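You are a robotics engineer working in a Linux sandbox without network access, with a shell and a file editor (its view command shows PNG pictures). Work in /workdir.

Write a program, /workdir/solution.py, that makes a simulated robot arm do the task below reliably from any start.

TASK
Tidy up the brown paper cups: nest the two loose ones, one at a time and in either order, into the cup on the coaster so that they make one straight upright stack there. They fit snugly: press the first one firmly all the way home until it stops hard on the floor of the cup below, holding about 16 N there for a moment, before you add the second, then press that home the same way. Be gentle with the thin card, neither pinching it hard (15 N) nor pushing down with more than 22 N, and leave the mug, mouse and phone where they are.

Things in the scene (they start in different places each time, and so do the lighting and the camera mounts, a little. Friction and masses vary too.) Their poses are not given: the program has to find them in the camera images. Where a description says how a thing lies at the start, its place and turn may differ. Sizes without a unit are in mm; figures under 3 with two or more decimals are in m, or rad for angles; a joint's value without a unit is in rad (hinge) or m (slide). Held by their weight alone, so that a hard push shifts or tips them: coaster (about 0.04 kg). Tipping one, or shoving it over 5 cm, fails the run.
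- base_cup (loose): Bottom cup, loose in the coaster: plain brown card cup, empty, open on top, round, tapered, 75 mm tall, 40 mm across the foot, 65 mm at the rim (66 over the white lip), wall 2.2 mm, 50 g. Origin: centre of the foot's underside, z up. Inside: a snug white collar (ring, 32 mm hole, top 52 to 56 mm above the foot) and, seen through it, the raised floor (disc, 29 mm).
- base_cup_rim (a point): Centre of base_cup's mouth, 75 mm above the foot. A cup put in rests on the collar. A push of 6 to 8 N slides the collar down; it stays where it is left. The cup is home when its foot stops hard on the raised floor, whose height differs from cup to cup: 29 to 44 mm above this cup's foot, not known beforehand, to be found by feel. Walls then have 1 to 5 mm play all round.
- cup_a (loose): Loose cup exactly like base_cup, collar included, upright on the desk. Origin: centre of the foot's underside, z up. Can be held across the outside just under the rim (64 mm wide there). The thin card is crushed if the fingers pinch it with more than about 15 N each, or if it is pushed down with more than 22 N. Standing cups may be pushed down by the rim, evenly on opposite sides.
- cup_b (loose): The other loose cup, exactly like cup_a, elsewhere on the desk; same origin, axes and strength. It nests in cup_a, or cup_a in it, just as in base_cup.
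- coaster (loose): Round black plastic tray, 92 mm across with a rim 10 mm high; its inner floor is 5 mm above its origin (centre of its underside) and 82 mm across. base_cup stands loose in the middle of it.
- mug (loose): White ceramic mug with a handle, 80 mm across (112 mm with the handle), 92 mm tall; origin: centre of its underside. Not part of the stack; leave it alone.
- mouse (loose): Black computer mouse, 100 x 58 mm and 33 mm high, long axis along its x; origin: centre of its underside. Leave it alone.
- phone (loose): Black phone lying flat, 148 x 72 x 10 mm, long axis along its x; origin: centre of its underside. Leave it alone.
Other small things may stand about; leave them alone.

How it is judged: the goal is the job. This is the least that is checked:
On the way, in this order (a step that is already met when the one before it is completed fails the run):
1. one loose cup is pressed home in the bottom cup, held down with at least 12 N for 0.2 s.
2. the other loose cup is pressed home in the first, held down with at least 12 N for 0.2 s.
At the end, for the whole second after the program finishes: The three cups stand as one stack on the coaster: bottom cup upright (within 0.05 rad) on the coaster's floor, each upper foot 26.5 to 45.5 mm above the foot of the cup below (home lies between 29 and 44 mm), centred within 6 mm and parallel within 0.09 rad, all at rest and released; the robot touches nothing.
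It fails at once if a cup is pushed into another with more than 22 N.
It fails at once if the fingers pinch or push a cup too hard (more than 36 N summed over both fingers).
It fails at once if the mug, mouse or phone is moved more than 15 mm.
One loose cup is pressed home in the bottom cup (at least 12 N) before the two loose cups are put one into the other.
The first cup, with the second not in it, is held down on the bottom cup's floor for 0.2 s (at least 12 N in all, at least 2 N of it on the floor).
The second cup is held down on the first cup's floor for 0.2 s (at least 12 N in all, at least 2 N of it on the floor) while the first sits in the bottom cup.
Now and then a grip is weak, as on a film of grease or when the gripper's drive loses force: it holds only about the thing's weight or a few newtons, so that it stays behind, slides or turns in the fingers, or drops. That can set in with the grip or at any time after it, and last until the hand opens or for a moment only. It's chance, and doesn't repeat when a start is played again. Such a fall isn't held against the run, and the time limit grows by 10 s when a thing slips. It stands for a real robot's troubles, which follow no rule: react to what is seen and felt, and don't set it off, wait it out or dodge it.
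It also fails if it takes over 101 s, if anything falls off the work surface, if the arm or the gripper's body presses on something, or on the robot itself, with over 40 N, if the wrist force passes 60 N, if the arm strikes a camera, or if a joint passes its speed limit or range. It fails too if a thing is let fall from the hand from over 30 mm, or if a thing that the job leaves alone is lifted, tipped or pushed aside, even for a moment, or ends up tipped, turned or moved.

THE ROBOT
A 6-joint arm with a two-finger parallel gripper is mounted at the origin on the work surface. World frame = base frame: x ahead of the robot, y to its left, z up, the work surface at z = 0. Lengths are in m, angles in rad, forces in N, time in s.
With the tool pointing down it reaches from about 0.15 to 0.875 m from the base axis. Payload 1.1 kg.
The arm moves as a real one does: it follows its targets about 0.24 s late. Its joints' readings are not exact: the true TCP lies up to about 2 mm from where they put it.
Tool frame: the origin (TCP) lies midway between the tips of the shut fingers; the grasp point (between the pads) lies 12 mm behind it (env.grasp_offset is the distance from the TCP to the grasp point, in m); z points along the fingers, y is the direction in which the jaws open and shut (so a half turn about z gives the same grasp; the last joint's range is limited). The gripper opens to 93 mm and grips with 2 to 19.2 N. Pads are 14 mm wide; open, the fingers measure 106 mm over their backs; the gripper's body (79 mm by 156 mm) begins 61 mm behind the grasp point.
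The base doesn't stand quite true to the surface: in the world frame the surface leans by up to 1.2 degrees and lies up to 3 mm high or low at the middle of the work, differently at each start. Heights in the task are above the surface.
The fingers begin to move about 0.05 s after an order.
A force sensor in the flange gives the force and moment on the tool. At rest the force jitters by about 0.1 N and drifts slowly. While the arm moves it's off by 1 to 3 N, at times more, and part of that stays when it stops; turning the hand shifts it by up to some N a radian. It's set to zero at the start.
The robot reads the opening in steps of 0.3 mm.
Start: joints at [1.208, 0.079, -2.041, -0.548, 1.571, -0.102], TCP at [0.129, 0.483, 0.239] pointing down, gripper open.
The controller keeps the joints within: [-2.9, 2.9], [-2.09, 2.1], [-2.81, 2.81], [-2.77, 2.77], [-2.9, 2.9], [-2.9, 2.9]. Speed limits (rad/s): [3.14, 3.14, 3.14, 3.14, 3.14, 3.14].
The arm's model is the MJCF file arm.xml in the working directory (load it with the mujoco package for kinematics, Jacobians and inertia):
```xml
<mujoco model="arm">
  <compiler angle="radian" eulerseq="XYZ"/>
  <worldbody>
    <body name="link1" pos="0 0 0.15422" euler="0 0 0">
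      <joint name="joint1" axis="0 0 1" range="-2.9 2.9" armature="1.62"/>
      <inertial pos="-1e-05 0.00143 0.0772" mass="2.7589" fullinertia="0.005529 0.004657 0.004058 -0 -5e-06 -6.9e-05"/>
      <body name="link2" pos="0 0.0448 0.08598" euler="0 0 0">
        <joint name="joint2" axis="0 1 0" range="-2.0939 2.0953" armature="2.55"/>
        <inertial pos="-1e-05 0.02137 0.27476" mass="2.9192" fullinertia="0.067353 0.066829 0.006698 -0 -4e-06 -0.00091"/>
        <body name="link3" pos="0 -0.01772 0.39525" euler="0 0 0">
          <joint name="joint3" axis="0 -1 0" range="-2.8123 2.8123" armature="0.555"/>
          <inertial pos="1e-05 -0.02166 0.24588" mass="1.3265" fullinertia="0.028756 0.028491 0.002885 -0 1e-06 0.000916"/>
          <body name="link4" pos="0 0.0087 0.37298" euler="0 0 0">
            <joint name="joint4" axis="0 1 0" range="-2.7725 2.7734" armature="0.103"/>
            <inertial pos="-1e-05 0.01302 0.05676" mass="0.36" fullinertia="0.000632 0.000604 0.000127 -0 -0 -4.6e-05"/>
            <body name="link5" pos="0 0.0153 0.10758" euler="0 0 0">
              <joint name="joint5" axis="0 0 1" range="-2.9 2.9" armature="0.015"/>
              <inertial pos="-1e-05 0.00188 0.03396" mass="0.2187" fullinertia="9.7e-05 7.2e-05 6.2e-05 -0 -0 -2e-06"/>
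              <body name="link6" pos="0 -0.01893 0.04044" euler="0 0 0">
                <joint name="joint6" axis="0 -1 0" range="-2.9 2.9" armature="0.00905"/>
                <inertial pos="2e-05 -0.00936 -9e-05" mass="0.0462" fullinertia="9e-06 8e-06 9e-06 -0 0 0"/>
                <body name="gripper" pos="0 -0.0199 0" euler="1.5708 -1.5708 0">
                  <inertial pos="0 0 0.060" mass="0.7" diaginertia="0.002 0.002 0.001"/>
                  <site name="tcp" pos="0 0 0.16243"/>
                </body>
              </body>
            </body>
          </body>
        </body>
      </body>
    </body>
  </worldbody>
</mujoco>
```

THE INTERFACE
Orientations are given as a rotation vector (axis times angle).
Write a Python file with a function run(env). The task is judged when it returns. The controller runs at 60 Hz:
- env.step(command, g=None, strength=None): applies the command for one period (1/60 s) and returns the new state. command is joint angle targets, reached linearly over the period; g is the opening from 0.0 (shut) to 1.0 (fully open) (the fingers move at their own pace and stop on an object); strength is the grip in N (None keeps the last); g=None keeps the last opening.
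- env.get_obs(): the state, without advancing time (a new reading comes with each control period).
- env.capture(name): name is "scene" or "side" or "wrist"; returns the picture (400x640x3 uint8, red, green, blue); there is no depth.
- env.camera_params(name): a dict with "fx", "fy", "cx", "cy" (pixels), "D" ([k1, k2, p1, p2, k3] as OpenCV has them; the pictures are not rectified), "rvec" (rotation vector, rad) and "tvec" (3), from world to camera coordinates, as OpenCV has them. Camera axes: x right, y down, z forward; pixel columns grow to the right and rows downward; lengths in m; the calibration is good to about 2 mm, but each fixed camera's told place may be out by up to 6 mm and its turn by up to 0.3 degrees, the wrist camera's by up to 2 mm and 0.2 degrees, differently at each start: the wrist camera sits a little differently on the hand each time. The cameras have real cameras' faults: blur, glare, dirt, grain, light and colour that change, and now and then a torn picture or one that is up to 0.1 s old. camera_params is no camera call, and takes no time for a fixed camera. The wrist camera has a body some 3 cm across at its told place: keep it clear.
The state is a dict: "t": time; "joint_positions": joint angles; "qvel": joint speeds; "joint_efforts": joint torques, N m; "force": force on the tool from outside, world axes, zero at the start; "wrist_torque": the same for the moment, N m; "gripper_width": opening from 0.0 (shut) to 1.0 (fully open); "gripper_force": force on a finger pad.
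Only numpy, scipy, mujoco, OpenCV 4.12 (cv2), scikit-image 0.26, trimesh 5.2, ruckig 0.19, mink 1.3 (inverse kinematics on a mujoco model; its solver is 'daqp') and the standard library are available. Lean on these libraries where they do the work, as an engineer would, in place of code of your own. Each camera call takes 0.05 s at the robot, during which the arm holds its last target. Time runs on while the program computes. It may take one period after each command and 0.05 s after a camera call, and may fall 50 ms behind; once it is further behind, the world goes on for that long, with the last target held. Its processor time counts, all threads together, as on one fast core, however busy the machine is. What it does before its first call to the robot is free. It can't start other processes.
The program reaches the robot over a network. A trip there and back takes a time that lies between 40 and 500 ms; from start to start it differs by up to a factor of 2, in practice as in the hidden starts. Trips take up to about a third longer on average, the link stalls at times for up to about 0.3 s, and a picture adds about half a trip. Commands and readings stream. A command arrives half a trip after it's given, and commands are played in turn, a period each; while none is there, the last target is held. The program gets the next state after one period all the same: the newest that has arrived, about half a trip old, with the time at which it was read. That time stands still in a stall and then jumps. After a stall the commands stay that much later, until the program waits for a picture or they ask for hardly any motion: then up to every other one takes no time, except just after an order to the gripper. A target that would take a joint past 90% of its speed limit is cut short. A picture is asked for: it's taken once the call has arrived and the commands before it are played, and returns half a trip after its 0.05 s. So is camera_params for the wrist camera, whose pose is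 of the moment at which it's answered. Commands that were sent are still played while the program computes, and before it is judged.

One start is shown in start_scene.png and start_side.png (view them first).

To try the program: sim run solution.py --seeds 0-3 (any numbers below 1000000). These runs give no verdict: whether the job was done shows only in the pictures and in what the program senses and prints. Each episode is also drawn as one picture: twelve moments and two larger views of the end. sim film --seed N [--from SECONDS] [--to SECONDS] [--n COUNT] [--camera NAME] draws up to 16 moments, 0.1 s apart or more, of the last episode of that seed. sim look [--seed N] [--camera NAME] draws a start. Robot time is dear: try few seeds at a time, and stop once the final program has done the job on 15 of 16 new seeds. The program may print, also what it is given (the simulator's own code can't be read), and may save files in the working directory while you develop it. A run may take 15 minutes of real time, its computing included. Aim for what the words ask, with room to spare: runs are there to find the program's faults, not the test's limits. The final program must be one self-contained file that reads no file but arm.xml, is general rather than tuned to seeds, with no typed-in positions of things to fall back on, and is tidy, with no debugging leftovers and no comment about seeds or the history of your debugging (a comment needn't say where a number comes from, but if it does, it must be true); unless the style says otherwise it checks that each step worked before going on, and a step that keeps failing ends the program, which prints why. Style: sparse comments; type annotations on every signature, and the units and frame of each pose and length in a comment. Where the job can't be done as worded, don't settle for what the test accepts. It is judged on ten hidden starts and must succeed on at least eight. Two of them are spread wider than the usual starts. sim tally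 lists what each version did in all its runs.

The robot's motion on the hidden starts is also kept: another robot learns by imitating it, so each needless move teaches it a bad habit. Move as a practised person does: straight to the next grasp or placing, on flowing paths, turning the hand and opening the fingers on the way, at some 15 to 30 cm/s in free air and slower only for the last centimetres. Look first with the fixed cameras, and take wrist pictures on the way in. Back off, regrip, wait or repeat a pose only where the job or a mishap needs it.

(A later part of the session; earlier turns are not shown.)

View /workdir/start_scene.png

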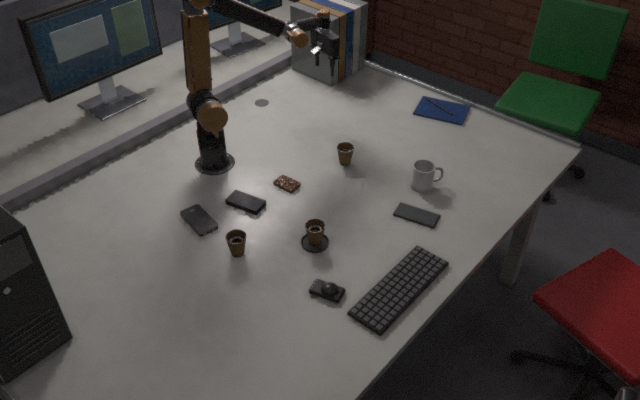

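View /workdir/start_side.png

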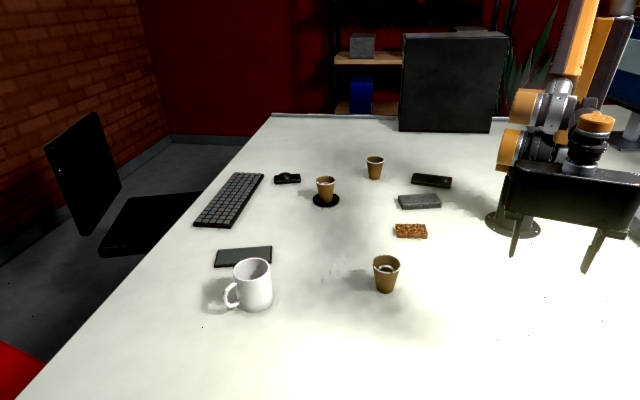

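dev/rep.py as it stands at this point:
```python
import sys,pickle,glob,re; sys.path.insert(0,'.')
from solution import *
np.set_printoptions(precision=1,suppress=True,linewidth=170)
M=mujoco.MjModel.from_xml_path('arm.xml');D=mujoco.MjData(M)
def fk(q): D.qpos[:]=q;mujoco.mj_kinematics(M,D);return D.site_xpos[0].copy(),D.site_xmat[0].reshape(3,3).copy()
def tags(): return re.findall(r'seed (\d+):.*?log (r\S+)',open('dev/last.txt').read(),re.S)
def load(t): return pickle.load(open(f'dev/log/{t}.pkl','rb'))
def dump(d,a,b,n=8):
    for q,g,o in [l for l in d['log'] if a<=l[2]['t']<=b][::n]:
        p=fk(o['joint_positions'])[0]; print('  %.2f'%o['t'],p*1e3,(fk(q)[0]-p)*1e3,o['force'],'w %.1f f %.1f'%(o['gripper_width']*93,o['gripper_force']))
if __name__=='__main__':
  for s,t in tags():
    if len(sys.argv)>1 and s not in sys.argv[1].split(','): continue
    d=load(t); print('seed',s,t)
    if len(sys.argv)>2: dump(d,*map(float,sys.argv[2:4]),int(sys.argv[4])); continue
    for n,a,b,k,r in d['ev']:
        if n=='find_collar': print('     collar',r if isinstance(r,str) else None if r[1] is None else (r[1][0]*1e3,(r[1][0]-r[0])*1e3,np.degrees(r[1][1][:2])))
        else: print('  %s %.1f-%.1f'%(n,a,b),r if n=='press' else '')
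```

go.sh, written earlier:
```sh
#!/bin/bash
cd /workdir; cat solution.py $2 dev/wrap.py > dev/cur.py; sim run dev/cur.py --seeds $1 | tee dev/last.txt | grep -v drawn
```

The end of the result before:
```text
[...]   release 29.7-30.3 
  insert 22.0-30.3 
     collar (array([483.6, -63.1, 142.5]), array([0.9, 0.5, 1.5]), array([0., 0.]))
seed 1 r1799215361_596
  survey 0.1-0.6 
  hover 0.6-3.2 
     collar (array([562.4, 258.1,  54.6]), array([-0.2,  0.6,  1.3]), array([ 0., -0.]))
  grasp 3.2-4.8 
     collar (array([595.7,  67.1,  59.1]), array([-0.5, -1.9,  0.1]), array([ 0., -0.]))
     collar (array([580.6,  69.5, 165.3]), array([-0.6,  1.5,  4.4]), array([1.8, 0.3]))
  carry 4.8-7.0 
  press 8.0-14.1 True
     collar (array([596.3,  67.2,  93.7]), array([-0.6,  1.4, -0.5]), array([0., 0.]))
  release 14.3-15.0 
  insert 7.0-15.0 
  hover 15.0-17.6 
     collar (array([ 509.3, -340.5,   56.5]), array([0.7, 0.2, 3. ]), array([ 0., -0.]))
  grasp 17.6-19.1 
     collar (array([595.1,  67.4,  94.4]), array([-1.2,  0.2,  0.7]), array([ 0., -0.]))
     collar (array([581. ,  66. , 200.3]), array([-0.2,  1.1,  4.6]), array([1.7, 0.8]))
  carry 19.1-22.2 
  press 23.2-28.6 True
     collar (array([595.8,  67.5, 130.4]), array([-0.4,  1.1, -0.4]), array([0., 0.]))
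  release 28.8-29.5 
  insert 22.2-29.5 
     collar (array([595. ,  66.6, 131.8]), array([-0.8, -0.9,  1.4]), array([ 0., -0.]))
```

```bash
cd /workdir; python dev/rep.py 0 7.3 16.2 6; python dev/rep.py 1 27 30.5 6; tail -4 dev/last.txt
```

```bash
cd /workdir; cp $(grep -o '/workdir/pics/film.*_0.png' dev/last.txt) dev/f.png
```

View /workdir/dev/f.png

```text
seed 0 r1799215381_479
  7.38 [464.7 -53.6 168.3] [ 0.1 -0.6 -0. ] [ 4.1 -4.7 -0.7] w 61.9 f 12.0
  7.47 [464.7 -53.8 168.3] [ 1.2 -1.  -0.9] [ 4.1 -4.5 -0.9] w 61.9 f 12.0
  7.59 [464.8 -54.  168.3] [ 6.8 -4.1 -5.5] [ 4.1 -4.4 -0.8] w 61.9 f 12.0
  7.66 [464.8 -54.1 168.3] [ 15.8  -9.2 -14.5] [ 4.1 -4.3 -0.7] w 61.9 f 12.0
  7.78 [466.  -54.8 167.4] [ 18.8 -10.8 -27.1] [ 3.9 -3.9 -0.8] w 61.9 f 12.0
  7.89 [470.8 -57.5 164. ] [ 14.   -8.2 -33.9] [ 3.9 -4.2  0.2] w 61.9 f 12.0
  7.97 [475.8 -60.3 158.6] [  9.1  -5.4 -31.6] [ 3.3 -5.  -0.2] w 61.9 f 12.0
  8.09 [480.9 -63.4 147.4] [  3.9  -2.2 -20.5] [ 3.8 -4.4  0.1] w 61.9 f 12.0
  8.18 [483.1 -64.6 139.5] [  1.8  -1.  -12.6] [ 3.5 -4.5 -0.5] w 61.9 f 12.0
  8.28 [484.6 -65.4 132.8] [ 0.2 -0.3 -5.9] [ 4.  -4.8 -0.6] w 61.9 f 12.0
  8.39 [484.9 -65.6 129.6] [-0.1 -0.1 -3.3] [ 3.7 -5.1 -0.1] w 61.9 f 12.0
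  8.48 [485.  -65.6 128.4] [-0.2 -0.  -3.3] [ 3.9 -4.9 -0.1] w 61.9 f 12.0
  8.57 [485.1 -65.7 127.9] [-0.2 -0.  -3.9] [ 3.9 -4.9 -0.3] w 61.9 f 12.0
  8.69 [485.1 -65.7 127. ] [-0.2  0.  -3.9] [ 3.8 -4.9 -0.2] w 61.9 f 12.0
  8.79 [485.  -65.7 126. ] [-0.1  0.  -3.7] [ 4.2 -4.8 -0.3] w 61.9 f 12.0
  8.89 [484.9 -65.7 124.9] [-0.1  0.  -3.7] [ 3.8 -4.9 -0.2] w 61.9 f 12.0
  8.98 [484.9 -65.7 124. ] [-0.   0.  -3.9] [ 3.7 -5.1  0.1] w 61.9 f 12.0
  9.07 [484.9 -65.7 123.2] [-0.   0.  -3.9] [ 3.7 -5.2 -0.1] w 61.9 f 12.0
  9.19 [484.9 -65.7 122. ] [-0.   0.  -3.7] [ 3.8 -5.3 -0.1] w 61.9 f 12.0
  9.28 [484.8 -65.7 121.1] [-0.   0.  -3.8] [ 3.9 -4.9  0. ] w 61.9 f 12.0
  9.39 [484.8 -65.7 120.1] [-0.   0.  -3.6] [ 3.7 -4.7 -0.1] w 61.9 f 12.0
  9.45 [484.8 -65.7 119.5] [-0.   0.  -4.1] [ 3.9 -4.9 -0.2] w 61.9 f 12.0
  9.59 [485.1 -65.7 118.3] [-0.3  0.1 -3.8] [ 4.1 -4.8  1.3] w 61.9 f 12.0
  9.69 [485.6 -65.8 118. ] [-0.8  0.1 -4. ] [ 4.1 -4.7  3.1] w 61.9 f 12.0
  9.79 [486.1 -65.9 117.7] [-1.7  0.3 -4.1] [ 3.8 -4.4  5.4] w 61.9 f 12.0
  9.89 [486.4 -65.8 117.3] [-2.7  0.4 -3.9] [ 3.8 -4.4  6.3] w 61.9 f 12.0
  9.97 [486.4 -65.8 116.6] [-3.   0.5 -3.9] [ 3.7 -4.4  6.1] w 61.9 f 12.0
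  10.09 [486.2 -65.8 115.8] [-2.8  0.5 -3.9] [ 4.1 -4.2  6.4] w 61.9 f 12.0
  10.18 [486.  -65.7 115.6] [-2.7  0.4 -4.1] [ 4.3 -4.3  6.4] w 61.9 f 12.0
  10.28 [485.7 -65.7 115.2] [-2.4  0.4 -4. ] [ 4.4 -4.5  6.3] w 61.9 f 12.0
  10.39 [485.3 -65.6 114.4] [-2.   0.3 -3.8] [ 4.3 -4.5  6. ] w 61.9 f 12.0
  10.47 [485.2 -65.6 113.9] [-1.8  0.3 -4. ] [ 4.5 -4.7  6.4] w 61.9 f 12.0
  10.58 [485.1 -65.6 113.4] [-1.8  0.3 -4. ] [ 4.3 -4.7  6.4] w 61.9 f 12.0
  10.68 [485.1 -65.6 112.9] [-1.8  0.3 -4. ] [ 4.4 -4.6  6.8] w 61.9 f 12.0
  10.79 [485.1 -65.6 112.4] [-1.9  0.3 -3.9] [ 3.8 -4.8  6.9] w 61.9 f 12.0
  10.88 [485.1 -65.6 111.9] [-2.   0.3 -4. ] [ 3.9 -4.5  7.5] w 61.9 f 12.0
  10.98 [485.2 -65.6 111.5] [-2.   0.3 -4. ] [ 4.  -4.5  7.3] w 61.9 f 12.0
  11.07 [485.2 -65.6 111.1] [-2.1  0.3 -4. ] [ 3.6 -4.4  7.4] w 61.9 f 12.0
  11.19 [485.2 -65.6 110.5] [-2.1  0.3 -3.9] [ 3.3 -4.3  7.8] w 61.9 f 12.0
  11.28 [485.2 -65.6 110.2] [-2.2  0.3 -4. ] [ 3.  -4.5  8.1] w 61.9 f 12.0
  11.38 [485.2 -65.6 109.8] [-2.3  0.4 -4. ] [ 2.8 -4.5  8.5] w 61.9 f 12.0
  11.48 [485.2 -65.6 109.5] [-2.4  0.4 -4. ] [ 2.9 -4.2  8.5] w 61.9 f 12.0
  11.59 [485.3 -65.6 109.1] [-2.5  0.4 -4. ] [ 2.9 -4.1  9.4] w 61.9 f 12.0
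  11.69 [485.3 -65.6 108.7] [-2.6  0.4 -4. ] [ 2.6 -4.2  9.8] w 61.9 f 12.0
  11.78 [485.3 -65.6 108.5] [-2.7  0.5 -4. ] [ 2.9 -4.2 10.1] w 61.9 f 12.0
  11.89 [485.4 -65.6 108.3] [-3.   0.5 -4.1] [ 3.1 -4.3 10.8] w 61.9 f 12.0
  11.97 [485.5 -65.6 108.2] [-3.3  0.6 -4.1] [ 2.8 -3.9 11.4] w 61.9 f 12.0
  12.07 [485.7 -65.7 108.1] [-3.5  0.6 -4.1] [ 2.8 -3.8 12.2] w 61.9 f 12.0
  12.18 [485.7 -65.7 108.1] [-3.8  0.7 -4.1] [ 2.7 -3.8 13.1] w 61.9 f 12.0
  12.28 [485.8 -65.7 108.1] [-4.   0.7 -4.1] [ 2.7 -4.  13.2] w 61.9 f 12.0
  12.39 [485.8 -65.7 108. ] [-4.   0.8 -4.1] [ 2.8 -3.9 13.4] w 61.9 f 12.0
  12.48 [485.8 -65.7 108. ] [-4.1  0.8 -4.1] [ 2.7 -3.9 13.5] w 61.9 f 12.0
  12.59 [485.8 -65.7 108. ] [-4.1  0.8 -4.1] [ 2.5 -3.8 13.5] w 61.9 f 12.0
  12.69 [485.7 -65.7 108. ] [-4.   0.8 -4.2] [ 2.8 -4.1 13.3] w 61.9 f 12.0
  12.78 [485.7 -65.7 108. ] [-4.   0.8 -4.3] [ 2.8 -4.  13.5] w 61.9 f 12.0
  12.88 [485.6 -65.7 108. ] [-4.   0.8 -4.4] [ 2.9 -3.9 13.7] w 61.9 f 12.0
  12.98 [485.6 -65.7 108. ] [-4.   0.8 -4.4] [ 2.9 -4.  13.8] w 61.9 f 12.0
  13.08 [485.6 -65.7 108. ] [-4.1  0.8 -4.5] [ 2.9 -4.  13.8] w 61.9 f 12.0
  13.15 [485.6 -65.7 108. ] [-4.1  0.8 -4.6] [ 3.1 -4.1 13.6] w 61.9 f 12.0
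  13.28 [485.6 -65.7 108. ] [-4.1  0.8 -4.7] [ 2.9 -4.2 13.7] w 61.9 f 12.0
  13.38 [485.7 -65.7 107.9] [-4.1  0.8 -4.7] [ 3.  -4.  14.4] w 61.9 f 12.0
  13.48 [485.7 -65.7 107.9] [-4.2  0.8 -4.8] [ 2.7 -3.9 15. ] w 61.9 f 12.0
  13.59 [485.7 -65.7 107.9] [-4.4  0.9 -4.8] [ 2.8 -3.9 15.1] w 61.9 f 12.0
  13.69 [485.7 -65.7 107.9] [-4.5  0.9 -4.8] [ 2.9 -3.8 15.6] w 61.9 f 12.0
  13.79 [485.7 -65.7 107.9] [-4.6  0.9 -4.8] [ 2.6 -4.  15.4] w 61.9 f 12.0
  13.89 [485.7 -65.7 107.9] [-4.6  0.9 -4.8] [ 2.8 -3.9 15.3] w 61.9 f 12.0
  13.97 [485.7 -65.7 107.9] [-4.6  0.9 -4.8] [ 2.7 -4.1 15.5] w 61.9 f 12.0
  14.07 [485.7 -65.7 107.9] [-4.6  0.9 -4.8] [ 2.8 -4.  15.4] w 61.9 f 12.0
  14.18 [485.7 -65.7 107.9] [-4.6  0.9 -4.8] [ 2.8 -4.  15.5] w 61.9 f 12.0
  14.53 [485.7 -65.7 107.9] [-4.3  0.8 -4.4] [ 2.6 -4.  15.6] w 61.9 f 12.0
  14.62 [485.7 -65.7 107.9] [-2.3  0.3 -1.8] [ 2.7 -4.1 15.3] w 61.9 f 12.0
  14.72 [485.7 -65.7 107.9] [-0.9  0.   0. ] [ 2.8 -4.1 15.6] w 61.9 f 12.0
  14.80 [485.7 -65.7 107.9] [-0.9  0.   0. ] [ 2.7 -4.1 15.4] w 61.9 f 12.0
  14.92 [485.7 -65.7 107.9] [-0.9  0.  -0. ] [ 2.9 -4.2 14.7] w 61.9 f 12.0
  15.02 [485.7 -65.7 108. ] [-0.9 -0.  -0.1] [ 2.7 -4.1 11.4] w 61.9 f 12.0
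  15.11 [485.3 -65.7 107.7] [-0.4  0.   0.2] [ 4.4 -4.6  1. ] w 63.1 f 0.1
  15.20 [484.  -65.4 106.7] [ 0.8 -0.2  1.3] [ 3.7 -5.2 -0. ] w 78.9 f 0.0
  15.32 [484.  -65.5 106.7] [ 0.8 -0.2  4.5] [ 3.9 -5.1  0. ] w 83.6 f 0.0
  15.42 [484.  -65.5 106.7] [ 0.8 -0.2 15.2] [ 3.5 -5.1  0.1] w 83.9 f 0.0
  15.48 [484.  -65.5 106.7] [ 0.8 -0.2 33.8] [ 3.7 -4.9  0.1] w 83.9 f 0.0
  15.62 [483.5 -65.4 108.9] [ 2.6 -9.  54.6] [ 4.8 -4.7 -0.6] w 83.9 f 0.0
  15.71 [483.8 -65.4 114.9] [  6.3 -35.2  50.4] [ 4.6 -4.7 -0.3] w 83.9 f 0.0
  15.81 [484.3 -65.8 127.6] [  9.8 -61.6  33.2] [ 3.8 -4.6 -0.7] w 83.9 f 0.0
  15.93 [486.6 -72.7 147.3] [ 11.5 -81.3   9. ] [ 4.4 -3.6 -0.8] w 83.9 f 0.0
  16.02 [489.7 -88.5 157.5] [ 12.4 -92.3  -5.6] [ 4.3 -5.2  0.4] w 83.9 f 0.0
  16.12 [ 492.9 -109.3  161. ] [ 13.3 -98.2 -13.5] [ 4.2 -4.6 -0.2] w 83.9 f 0.0
seed 1 r1799215361_596
  27.01 [596.6  66.4 131.1] [-3.2 -0.2 -5.5] [-4.5  0.4 10.5] w 62.2 f 11.9
  27.11 [596.8  66.4 131. ] [-4.  -0.2 -5.5] [-4.7  0.1 11.4] w 62.2 f 11.9
  27.21 [597.1  66.4 131. ] [-4.5 -0.2 -5.5] [-4.7  0.  12.1] w 62.2 f 11.9
  27.32 [597.2  66.4 131. ] [-4.8 -0.2 -5.5] [-4.7  0.3 12.6] w 62.2 f 11.9
  27.43 [597.2  66.4 131. ] [-4.9 -0.2 -5.5] [-4.7  0.2 12.8] w 62.2 f 11.9
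  27.52 [597.   66.4 130.9] [-4.9 -0.2 -5.6] [-5.   0.  14.3] w 62.2 f 11.9
  27.62 [597.   66.4 130.9] [-5.1 -0.2 -5.7] [-4.8 -0.  15.8] w 62.2 f 11.9
  27.73 [596.9  66.4 130.9] [-5.4 -0.2 -5.7] [-4.9 -0.  16.9] w 62.2 f 11.9
  27.82 [596.8  66.4 130.8] [-5.4 -0.2 -5.7] [-4.9  0.  17.5] w 62.2 f 11.9
  27.92 [596.8  66.4 130.8] [-5.4 -0.2 -5.6] [-4.9  0.  17.8] w 62.2 f 11.9
  28.02 [596.6  66.4 130.8] [-5.2 -0.2 -5.6] [-4.6  0.  17.6] w 62.2 f 11.9
  28.12 [596.5  66.4 130.8] [-5.1 -0.2 -5.5] [-4.3 -0.1 17.4] w 62.2 f 11.9
  28.23 [596.4  66.4 130.8] [-5.  -0.2 -5.4] [-4.2 -0.1 17.2] w 62.2 f 11.9
  28.31 [596.3  66.4 130.8] [-4.9 -0.2 -5.4] [-4.3 -0.  17.2] w 62.2 f 11.9
  28.42 [596.2  66.4 130.8] [-4.9 -0.2 -5.3] [-4.1 -0.2 17. ] w 62.2 f 11.9
  28.52 [596.2  66.4 130.8] [-4.8 -0.2 -5.3] [-4.1 -0.1 16.9] w 62.2 f 11.9
  28.85 [596.1  66.4 130.9] [-3.6 -0.2 -4.3] [-4.  -0.2 16.3] w 62.2 f 11.9
  28.96 [596.1  66.4 130.9] [-1.7 -0.1 -1.4] [-3.9 -0.1 16.5] w 62.2 f 11.9
  29.05 [596.1  66.4 130.9] [-0.7 -0.1 -0. ] [-3.9 -0.2 16.3] w 62.2 f 11.9
  29.14 [596.1  66.4 130.9] [-0.7 -0.1 -0. ] [-4.  -0.2 13.9] w 62.2 f 11.9
  29.23 [596.1  66.4 131. ] [-0.8 -0.1 -0.1] [-4.2  0.1 10.7] w 62.2 f 11.9
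  29.35 [596.2  66.4 131.1] [-0.8 -0.1 -0.2] [-4.1 -0.2  8. ] w 62.2 f 11.9
  29.45 [594.9  66.3 129.8] [ 0.4 -0.   1.1] [-3.3 -0.1 -0. ] w 72.3 f 0.0
  29.54 [594.7  66.3 129.6] [ 0.6 -0.   1.8] [-3.1 -0.   0.5] w 82.4 f 0.0
  29.65 [594.7  66.3 129.6] [0.6 0.  7.3] [-3.3  0.   0.2] w 83.9 f 0.0
  29.75 [594.7  66.3 129.6] [ 0.6  0.  19.7] [-3.2 -0.   0.4] w 83.9 f 0.0
  29.86 [594.2  66.3 130.2] [ 1.1  0.  34.1] [-3.1  0.   0.1] w 83.9 f 0.0
  29.95 [594.1  66.3 134.5] [ 1.2  0.  44.6] [-3.   0.1 -0.9] w 83.9 f 0.0
  30.05 [594.8  66.3 144.4] [ 0.6 -0.  46.3] [-3.9  0.  -0. ] w 83.9 f 0.0
  30.15 [595.4  66.3 157.5] [-0.  -0.  37.7] [-3.9 -0.1 -0.1] w 83.9 f 0.0
  30.25 [595.7  66.3 171.1] [-0.3 -0.  24.4] [-3.9  0.3  0.3] w 83.9 f 0.0
  30.36 [595.9  66.3 183.5] [-0.6 -0.  11.9] [-2.9  0.2  0.1] w 83.9 f 0.0
  30.46 [595.7  66.3 190.1] [-0.4 -0.   5.4] [-3.2 -0.  -0.4] w 83.9 f 0.0
    log r1799215361_596
seed 0 drawn, picture: /workdir/pics/film_23_0.png
seed 1 drawn, picture: /workdir/pics/film_23_1.png
2 run
```

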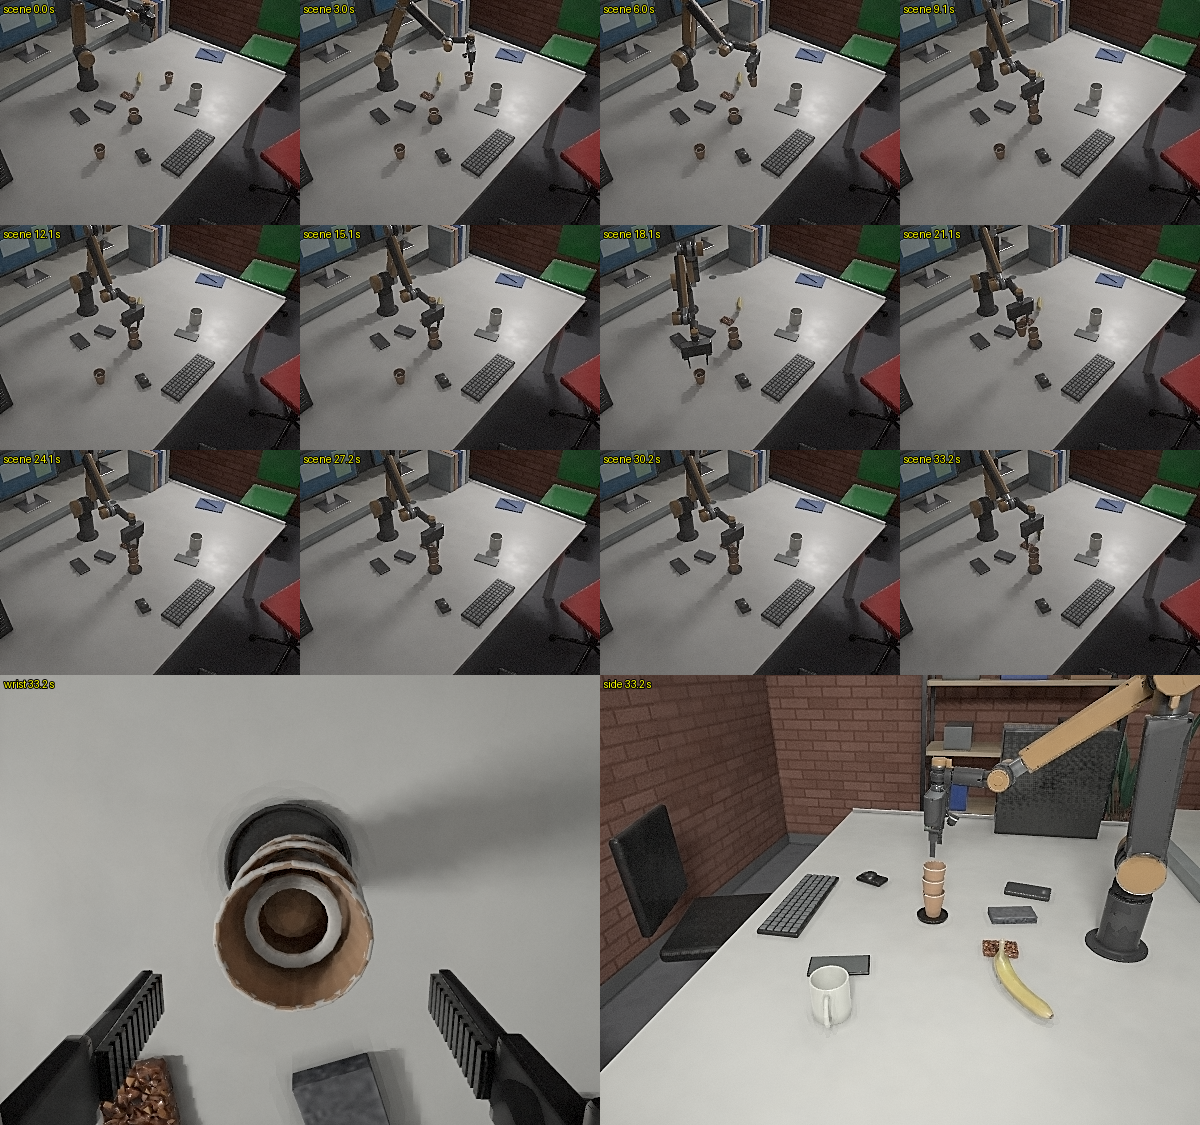

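```bash
cd /workdir; cat > dev/fz.py <<'E'
import sys; sys.path.insert(0,'dev')
from rep import *
for s,t in tags():
    d=load(t)
    for n,a,b,k,r in d['ev']:
        if n=='press':
            L=[l[2] for l in d['log'] if a<=l[2]['t']<=b]; z=np.array([fk(o['joint_positions'])[0][2] for o in L])*1e3; F=np.array([o['force'] for o in L])
            F0=np.median(F[:25],0); F=F-F0; zt=z[np.argmax(F[:,2]>3.5)]
            print(s,r,'%.1fs'%(b-a),'free %.1f travel %.1f'%(z[0]-zt,zt-z[-1]),'end',F[-20:].mean(0),'max %.1f'%F[:,2].max(),np.array([F[abs(z-z[-1]-h)<.5,2].mean() for h in np.arange(1,min(zt-z[-1],10))]))
E
python dev/fz.py; dev/go.sh 2-7; python dev/fz.py; python dev/rep.py | grep -E 'seed|collar'
```

```text
0 True 5.9s free 12.8 travel 10.0 end [-1.1  1.  15.7] max 15.8 [9.9 8.5 7.8 7.4 7.  6.6 6.5 6.5 6.5]
0 True 6.3s free 11.2 travel 17.6 end [-0.5  1.9 16.2] max 17.0 [8.6 6.4 6.5 6.4 6.4 6.5 6.6 6.6 7. ]
1 True 6.1s free 14.2 travel 17.8 end [-1.3 -0.  16.5] max 18.6 [6.1 6.2 6.2 6.2 6.2 6.3 6.3 6.2 6.2]
1 True 5.4s free 13.5 travel 17.0 end [-0.6 -0.2 17. ] max 18.0 [6.5 6.2 6.2 6.2 6.2 6.4 6.4 6.4 6.3]
seed 2: ran (35.64 s, 0.1 s of it while the program computed)
  peaks (forces smoothed over 0.04 s; joint_speed as a share of its limit): {'wrist_N': 18.14, 'joint_speed': 0.23}
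  printed:
    both cups are pressed home
    log r1799215469_417
seed 3: ran (32.81 s, 0.11 s of it while the program computed)
  peaks (forces smoothed over 0.04 s; joint_speed as a share of its limit): {'wrist_N': 17.46, 'joint_speed': 0.22}
  printed:
    both cups are pressed home
    log r1799215469_451
seed 4: ran (33.22 s, 0.06 s of it while the program computed)
  peaks (forces smoothed over 0.04 s; joint_speed as a share of its limit): {'wrist_N': 18.36, 'joint_speed': 0.26}
  printed:
    both cups are pressed home
    log r1799215474_540
seed 5: ran (31.79 s, 0.07 s of it while the program computed)
  peaks (forces smoothed over 0.04 s; joint_speed as a share of its limit): {'wrist_N': 18.04, 'joint_speed': 0.27}
  printed:
    both cups are pressed home
    log r1799215469_539
seed 6: ran (32.51 s)
  peaks (forces smoothed over 0.04 s; joint_speed as a share of its limit): {'wrist_N': 18.36, 'joint_speed': 0.21}
  printed:
    both cups are pressed home
    log r1799215523_592
seed 7: ran (33.12 s, 0.1 s of it while the program computed)
  peaks (forces smoothed over 0.04 s; joint_speed as a share of its limit): {'wrist_N': 18.44, 'joint_speed': 0.21}
  printed:
    both cups are pressed home
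    log r1799215533_427
6 run
2 True 8.7s free 12.5 travel 22.0 end [ 0.3  1.3 16.5] max 18.9 [6.6 6.5 6.5 6.5 6.5 6.7 6.7 6.7 6.8]
2 True 8.7s free 12.0 travel 22.9 end [-0.7  0.7 16.6] max 18.0 [6.4 6.4 6.3 6.3 6.4 6.2 6.3 6.2 6.3]
3 True 7.5s free 10.7 travel 19.4 end [ 1.2  0.2 16.4] max 16.8 [6.5 6.3 6.4 6.4 6.4 6.3 6.4 6.3 6.2]
3 True 5.4s free 12.5 travel 12.9 end [-0.5 -0.1 17. ] max 17.9 [6.  6.1 6.2 6.2 6.2 6.1 6.1 6.  6.4]
4 True 7.2s free 11.0 travel 25.5 end [-1.4 -0.  17.1] max 18.7 [6.5 6.4 6.5 6.5 6.7 6.5 6.5 6.6 6.4]
4 True 6.1s free 10.8 travel 17.9 end [-0.9 -0.2 16.9] max 18.5 [6.8 6.7 6.6 6.5 6.5 6.4 6.3 6.6 6.8]
5 True 6.7s free 11.7 travel 19.9 end [ 0.8  0.3 17.4] max 18.0 [6.3 6.5 6.6 6.6 6.4 6.5 6.6 6.5 6.6]
5 True 5.6s free 13.0 travel 11.6 end [-0.4  0.2 16.9] max 18.6 [6.5 6.4 6.3 6.4 6.4 6.3 6.2 6.2 6.4]
6 True 5.4s free 11.3 travel 16.9 end [-0.   0.8 16.6] max 17.9 [6.6 6.5 6.5 6.6 6.5 6.5 6.5 6.5 6.5]
6 True 6.1s free 13.6 travel 15.4 end [-0.6 -0.1 16.6] max 19.0 [6.4 6.4 6.4 6.3 6.5 6.8 6.7 6.6 6.5]
7 True 5.6s free 11.3 travel 10.5 end [-0.1 -0.4 16.4] max 18.7 [6.4 6.5 6.5 6.4 6.4 6.6 6.5 6.3 6.2]
7 True 7.7s free 11.4 travel 19.1 end [ 1.6  0.9 15.4] max 15.9 [6.5 6.5 6.4 6.6 6.6 6.5 6.6 6.9 7.1]
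seed 2 r1799215469_417
     collar (array([484.3, 275.9,  56. ]), array([-0.2, -5. , -4.5]), array([ 0., -0.]))
     collar (array([ 415.9, -127.9,   57.7]), array([-2. , -6.5,  1.9]), array([ 0., -0.]))
     collar (array([ 403.5, -116.1,  163.8]), array([-0.4,  0.4,  5.2]), array([ 1.3, -0.7]))
     collar (array([ 416.6, -127.9,   89.6]), array([-0.3,  0.5,  0.3]), array([ 0., -0.]))
     collar (array([ 487.8, -194.2,   49.5]), array([-2.4, -2.7, -3.2]), array([ 0., -0.]))
     collar (array([ 415.4, -127.2,   88.5]), array([-1.2,  0.7, -1.1]), array([ 0., -0.]))
     collar (array([ 402.3, -123.8,  196.4]), array([-0.3,  0.2,  5. ]), array([ 1.4, -1. ]))
     collar (array([ 415.9, -127. ,  120. ]), array([-0.3,  0.4, -0.2]), array([ 0., -0.]))
     collar (array([ 415.1, -126.9,  121.4]), array([-0.9,  0.1,  1.3]), array([ 0., -0.]))
seed 3 r1799215469_451
     collar (array([406.9, 329.5,  52.8]), array([-0.7,  5.8,  6. ]), array([ 0., -0.]))
     collar (array([448.5,  20.7,  55. ]), array([-3.3, 10.5,  2.3]), array([-0.,  0.]))
     collar (array([436.9,  10.5, 158.2]), array([ 0.2, -0.1,  3.3]), array([-1.5,  1.2]))
     collar (array([449.3,  20.8,  90.5]), array([-0.5, -0.1, -2.7]), array([-0.,  0.]))
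     collar (array([ 498.5, -240.2,   49.3]), array([-0.6,  5.1, -0.4]), array([ 0., -0.]))
     collar (array([449.5,  20.3,  90.1]), array([ 0.2, -0.4, -0.4]), array([-0., -0.]))
     collar (array([434.4,  20.9, 196.9]), array([-0. ,  0.6,  4.5]), array([ 1.1, -0.6]))
     collar (array([450.3,  20.3, 131.1]), array([-0. ,  0.6, -0.7]), array([0., 0.]))
     collar (array([449.4,  20.8, 132. ]), array([-0.9,  0.5,  0.8]), array([ 0., -0.]))
seed 4 r1799215474_540
     collar (array([570. , 367.8,  55.4]), array([ 8.5, -2.5, -1.6]), array([0., 0.]))
     collar (array([544.5, -29.8,  61.7]), array([ 3.9, -0.5, -2.8]), array([-0., -0.]))
     collar (array([525.3, -27.8, 171.1]), array([-0.4,  0.2,  4.6]), array([2.5, 0.7]))
     collar (array([545.1, -30. ,  92.1]), array([-0.3,  0.1, -0.2]), array([0., 0.]))
     collar (array([ 433.7, -200. ,   60.2]), array([ 4.5, -1. ,  1.2]), array([0., 0.]))
     collar (array([543.7, -29.2,  90.6]), array([-1.4,  0.8, -1.5]), array([-0.,  0.]))
     collar (array([530.1, -29.5, 198.4]), array([0.3, 0.2, 4.3]), array([3. , 0.6]))
     collar (array([544.8, -29.5, 129.5]), array([0.7, 0.1, 0.2]), array([0., 0.]))
     collar (array([543.5, -29. , 130.2]), array([-1.3,  0.5,  0.6]), array([0., 0.]))
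seed 5 r1799215469_539
     collar (array([365.4, 432.9,  61.8]), array([5. , 6.4, 3.2]), array([ 0., -0.]))
     collar (array([544.1, -15.9,  60. ]), array([4.6, 2.3, 2.7]), array([-0., -0.]))
     collar (array([523.9, -16.7, 163.8]), array([-0.4,  0.4,  4.6]), array([ 0.1, -0.7]))
     collar (array([545.2, -15.7,  95.2]), array([-0.6,  0.4, -0.4]), array([ 0., -0.]))
     collar (array([ 450.2, -163.7,   50.3]), array([2.6, 3.5, 0.4]), array([ 0., -0.]))
     collar (array([545.3, -15.3,  96.5]), array([0. , 0.4, 1.3]), array([ 0., -0.]))
     collar (array([530.3, -15.6, 202.2]), array([0.4, 0.1, 5.1]), array([ 2.3, -1.5]))
     collar (array([546.3, -15.4, 138.7]), array([0.6, 0.2, 0.5]), array([ 0., -0.]))
     collar (array([545.2, -14.5, 139.8]), array([-1.1,  1. ,  1.1]), array([ 0., -0.]))
seed 6 r1799215523_592
     collar (array([434.4, 312.5,  62.5]), array([ 3. , -0. ,  2.5]), array([0., 0.]))
     collar (array([598.4,  69. ,  63.2]), array([ 6.2, -3. , -1. ]), array([0., 0.]))
     collar (array([576.3,  70.9, 170.1]), array([-0.7,  0.1,  3.9]), array([2., 0.]))
     collar (array([599.3,  69.1, 101.6]), array([-0.7,  0.1, -0.6]), array([0., 0.]))
     collar (array([ 494.5, -338.4,   58.8]), array([3.4, 1.1, 0.3]), array([0., 0.]))
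     collar (array([598.1,  70.2, 101.1]), array([-1.2,  1.1, -0.5]), array([0., 0.]))
     collar (array([583.6,  66.3, 207. ]), array([-0.7, -0.4,  3.4]), array([2.1, 0.2]))
     collar (array([598.7,  70.2, 139.2]), array([-0.7, -0.4, -1.5]), array([0., 0.]))
     collar (array([598. ,  70.4, 141. ]), array([-0.7,  0.2,  1.8]), array([0., 0.]))
seed 7 r1799215533_427
     collar (array([455.5, 382.6,  62.8]), array([ 0.1, -3.9, -3.2]), array([ 0., -0.]))
     collar (array([428.4,  67.5,  61.3]), array([ 1.3, -6.5, -3.2]), array([-0., -0.]))
     collar (array([411.7,  72.9, 171.2]), array([-0.7,  0.8,  4.7]), array([1. , 0.2]))
     collar (array([428.9,  67.7, 106.4]), array([-0.6,  0.9, -0.3]), array([0., 0.]))
     collar (array([ 520.1, -269. ,   51.5]), array([ 0.6, -2.8, -2.6]), array([ 0., -0.]))
     collar (array([427.8,  67.5, 104.8]), array([-1.2, -0.2, -1.5]), array([0., 0.]))
     collar (array([412.2,  65.3, 213.9]), array([-2.2,  0.8,  5.6]), array([-1.8, -1. ]))
     collar (array([428.4,  67.9, 140.3]), array([-3.1,  0.7, -0.1]), array([ 0., -0.]))
     collar (array([430.5,  67.9, 141.6]), array([2.1, 0.1, 1.4]), array([ 0., -0.]))
```

```bash
cd /workdir; cat > dev/t2.py <<'E'
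import sys; sys.path.insert(0,'dev')
from rep import *
for f in sorted(glob.glob('dev/log/[pq]*.pkl')):
    d=pickle.load(open(f,'rb'))
    for tag,im,c,o0,o1,o2 in d['pics']:
        if tag in('down','rim'):
            p,R=fk(o2['joint_positions']); r=find_collar(View.rectify(im,c),p-.006*UP-.02*UP*(tag=='rim'),.012,True); print(f,tag,(r.centre-p)*1e3,np.degrees(r.axis@R)[:2])
A=[]
for f in sorted(glob.glob('dev/log/r*.pkl')):
    d=pickle.load(open(f,'rb'))
    for n,a,b,k,r in d['ev']:
        if n=='find_collar' and r[1] is not None and abs(r[1][1][:2]).max()>.002:
            p,R=fk(d['pics'][r[2]][2]['joint_positions']); A.append(np.degrees(r[1][1]@R)[:2])
print(np.array(A).T,np.median(A,0))
E
python dev/t2.py
cat > dev/h_drop.py <<'E'

def _hook(E,q,g,st):
    k=[e for e in E.ev if e[0]=='grasp']
    if len(k)==1 and 75<len(E.log)-k[0][3]<85: g=.8
    return q,g,st
E
cat > dev/h_weak.py <<'E'

def _hook(E,q,g,st):
    n=[e[0] for e in E.ev]; k=[e for e in E.ev if e[0]=='grasp']
    if n.count('carry')==1 and n.count('release')==0: st=2.0
    if len(k)==2 and 8<len(E.log)-k[1][3]<32: g=.8
    return q,g,st
E
dev/go.sh 3 dev/h_weak.py; python dev/rep.py; dev/go.sh 4 dev/h_drop.py; python dev/rep.py; sim film --seed 4 --from 5.8 --to 8.5 --n 12 --camera side
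```

```text
dev/log/p000.pkl down [-1.1 -4.4 -3.8] [ 1.6 -0. ]
dev/log/p001.pkl down [ 0.6 -7.8 -3.7] [1.2 0.4]
dev/log/p002.pkl down [-1.2  0.9  1. ] [2.2 0.1]
dev/log/q003.pkl down [ 0.1  0.2 -0.7] [ 0.1 -0. ]
dev/log/q003.pkl rim [  0.7  -0.7 -25.6] [ 0.4 -0.5]
dev/log/q004.pkl down [ 0.1  0.  -1.6] [2.8 0.1]
dev/log/q004.pkl rim [  0.2   0.5 -26.5] [ 4.  -1.4]
[[ 1.9  1.7 -0.7  2.4  1.6  1.6 -1.5  1.1  0.2  2.4  2.5  2.9  2.   2.1  1.  -1.9]
 [-0.1 -0.6  0.1  0.4  0.4  0.6 -1.2  0.6  0.7  1.4 -0.8 -0.7  0.2 -0.  -0.   0.7]] [1.7 0.2]
seed 3: ran (48.28 s, 0.2 s of it while the program computed)
  peaks (forces smoothed over 0.04 s; joint_speed as a share of its limit): {'wrist_N': 18.6, 'joint_speed': 0.22}
  printed:
    the cup slid in the fingers; pressing it by the rim
    the cup slipped out of the fingers; looking for the cup again
    both cups are pressed home
    log r1799215661_451
1 run
seed 3 r1799215661_451
  survey 0.1-0.7 
  hover 0.7-2.8 
     collar (array([406.9, 329.5,  52.8]), array([-0.7,  5.8,  6. ]), array([ 0., -0.]))
  grasp 2.8-4.4 
     collar (array([448.5,  20.7,  55.3]), array([-3.3, 10.4,  2.6]), array([ 0., -0.]))
     collar (array([436.3,  10.7, 160. ]), array([-0.2,  0. ,  5.3]), array([0.4, 0.3]))
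  carry 4.4-7.1 
  press 8.1-13.1 False
  release 13.1-13.8 
  insert 7.1-13.8 
  hover 13.8-14.9 
     collar (array([448.5,  20.8, 110.1]), array([-0. ,  0.1, 11.8]), array([ 0., -0.]))
  press 16.2-24.0 True
     collar (array([449.2,  20.8,  91. ]), array([0.1, 0. , 2.7]), array([0., 0.]))
  release 24.3-25.0 
  press_by_rim 13.8-25.0 
  hover 25.0-27.0 
     collar (array([ 498.5, -240.3,   48.9]), array([-0.6,  5. , -0.8]), array([ 0., -0.]))
  grasp 27.0-28.6 
  carry 28.6-30.0 
  release 30.0-30.7 
  find_again 30.7-31.2 
  hover 31.2-32.5 
     collar (array([ 498.7, -240.6,   48.8]), array([-0.6,  5. , -1.6]), array([ 0., -0.]))
  grasp 32.5-34.2 
     collar (array([448.2,  21.4,  89.8]), array([-1. ,  0.6, -1.2]), array([-0., -0.]))
     collar (array([433.9,  21. , 197.8]), array([-0.4,  0.6,  4.9]), array([ 1.4, -0.7]))
  carry 34.2-36.8 
  press 37.9-44.6 True
     collar (array([448.7,  21.3, 130.9]), array([-0.5,  0.6, -0.5]), array([ 0., -0.]))
  release 44.9-45.5 
  insert 36.8-45.5 
     collar (array([447.9,  21.9, 132. ]), array([-0.8,  0.5,  1.2]), array([ 0., -0.]))
seed 4: ran (18.72 s, 0.17 s of it while the program computed)
  peaks (forces smoothed over 0.04 s; joint_speed as a share of its limit): {'wrist_N': 2.4, 'joint_speed': 0.16}
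  printed:
    the cup slipped out of the fingers; looking for the cup again
    no upright cup under the hand; looking for the cup again
    no upright cup under the hand; looking for the cup again
    no upright cup under the hand; looking for the cup again
    stopped: a cup was not nested in 4 attempts
    log r1799215697_540
1 run
seed 4 r1799215697_540
  survey 0.1-0.6 
  hover 0.6-3.2 
     collar (array([570. , 367.8,  55.4]), array([ 8.5, -2.5, -1.6]), array([0., 0.]))
  grasp 3.2-4.9 
  carry 4.9-7.2 
  release 7.2-7.9 
  find_again 7.9-8.4 
  hover 8.4-9.7 
     collar None
     collar None
     collar None
  grasp 9.7-10.5 
  release 10.5-10.9 
  find_again 11.3-11.8 
  hover 11.8-12.5 
     collar None
     collar None
     collar None
  grasp 12.5-13.3 
  release 13.3-13.6 
  find_again 14.1-14.7 
  hover 14.7-15.3 
     collar None
     collar None
     collar None
  grasp 15.3-16.0 
  release 16.0-16.4 
  find_again 16.9-17.4 
picture: /workdir/pics/part_0_4.png
```

View /workdir/pics/part_0_4.png

```bash
cd /workdir; python - <<'E'
import pickle,cv2,numpy as np
d=pickle.load(open('dev/log/r1799215697_540.pkl','rb'))
P=d['pics']; print([p[0] for p in P])
cv2.imwrite('dev/w.png',np.vstack([np.hstack([P[3][1],P[4][1]]),np.hstack([P[5][1],P[10][1]])])[...,::-1])
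E
```

View /workdir/dev/w.png

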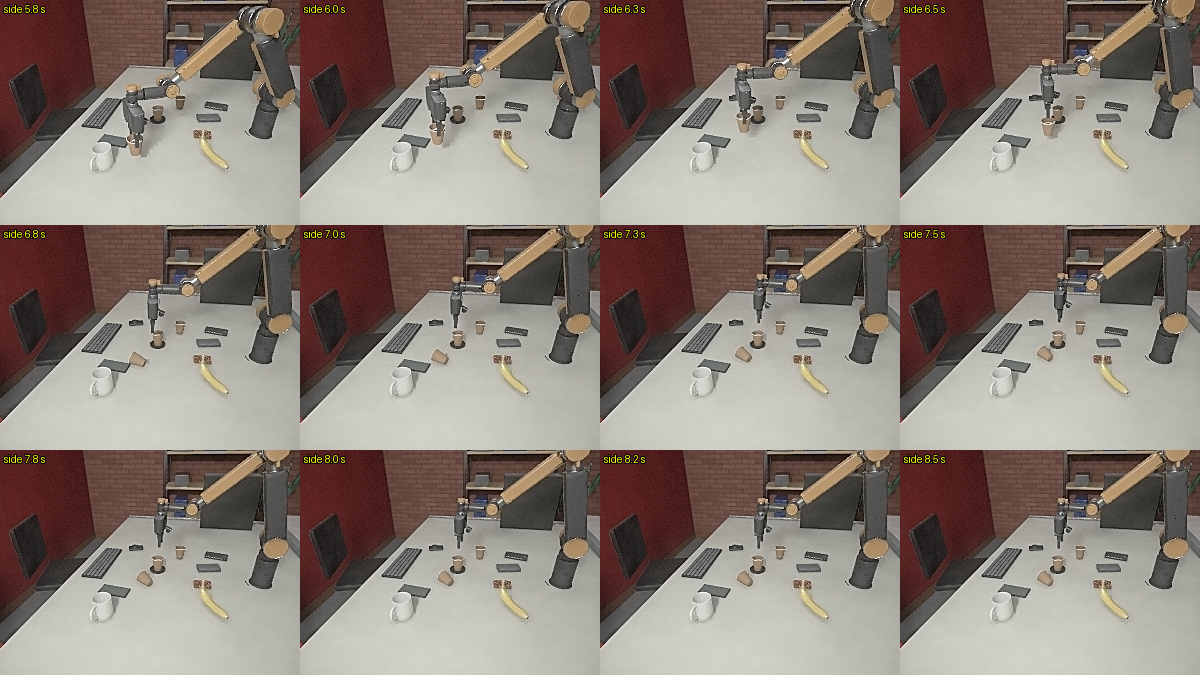

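```text
['scene', 'side', 'wrist', 'scene', 'side', 'wrist', 'wrist', 'wrist', 'scene', 'side', 'wrist', 'wrist', 'wrist', 'scene', 'side', 'wrist', 'wrist', 'wrist', 'scene', 'side']
```

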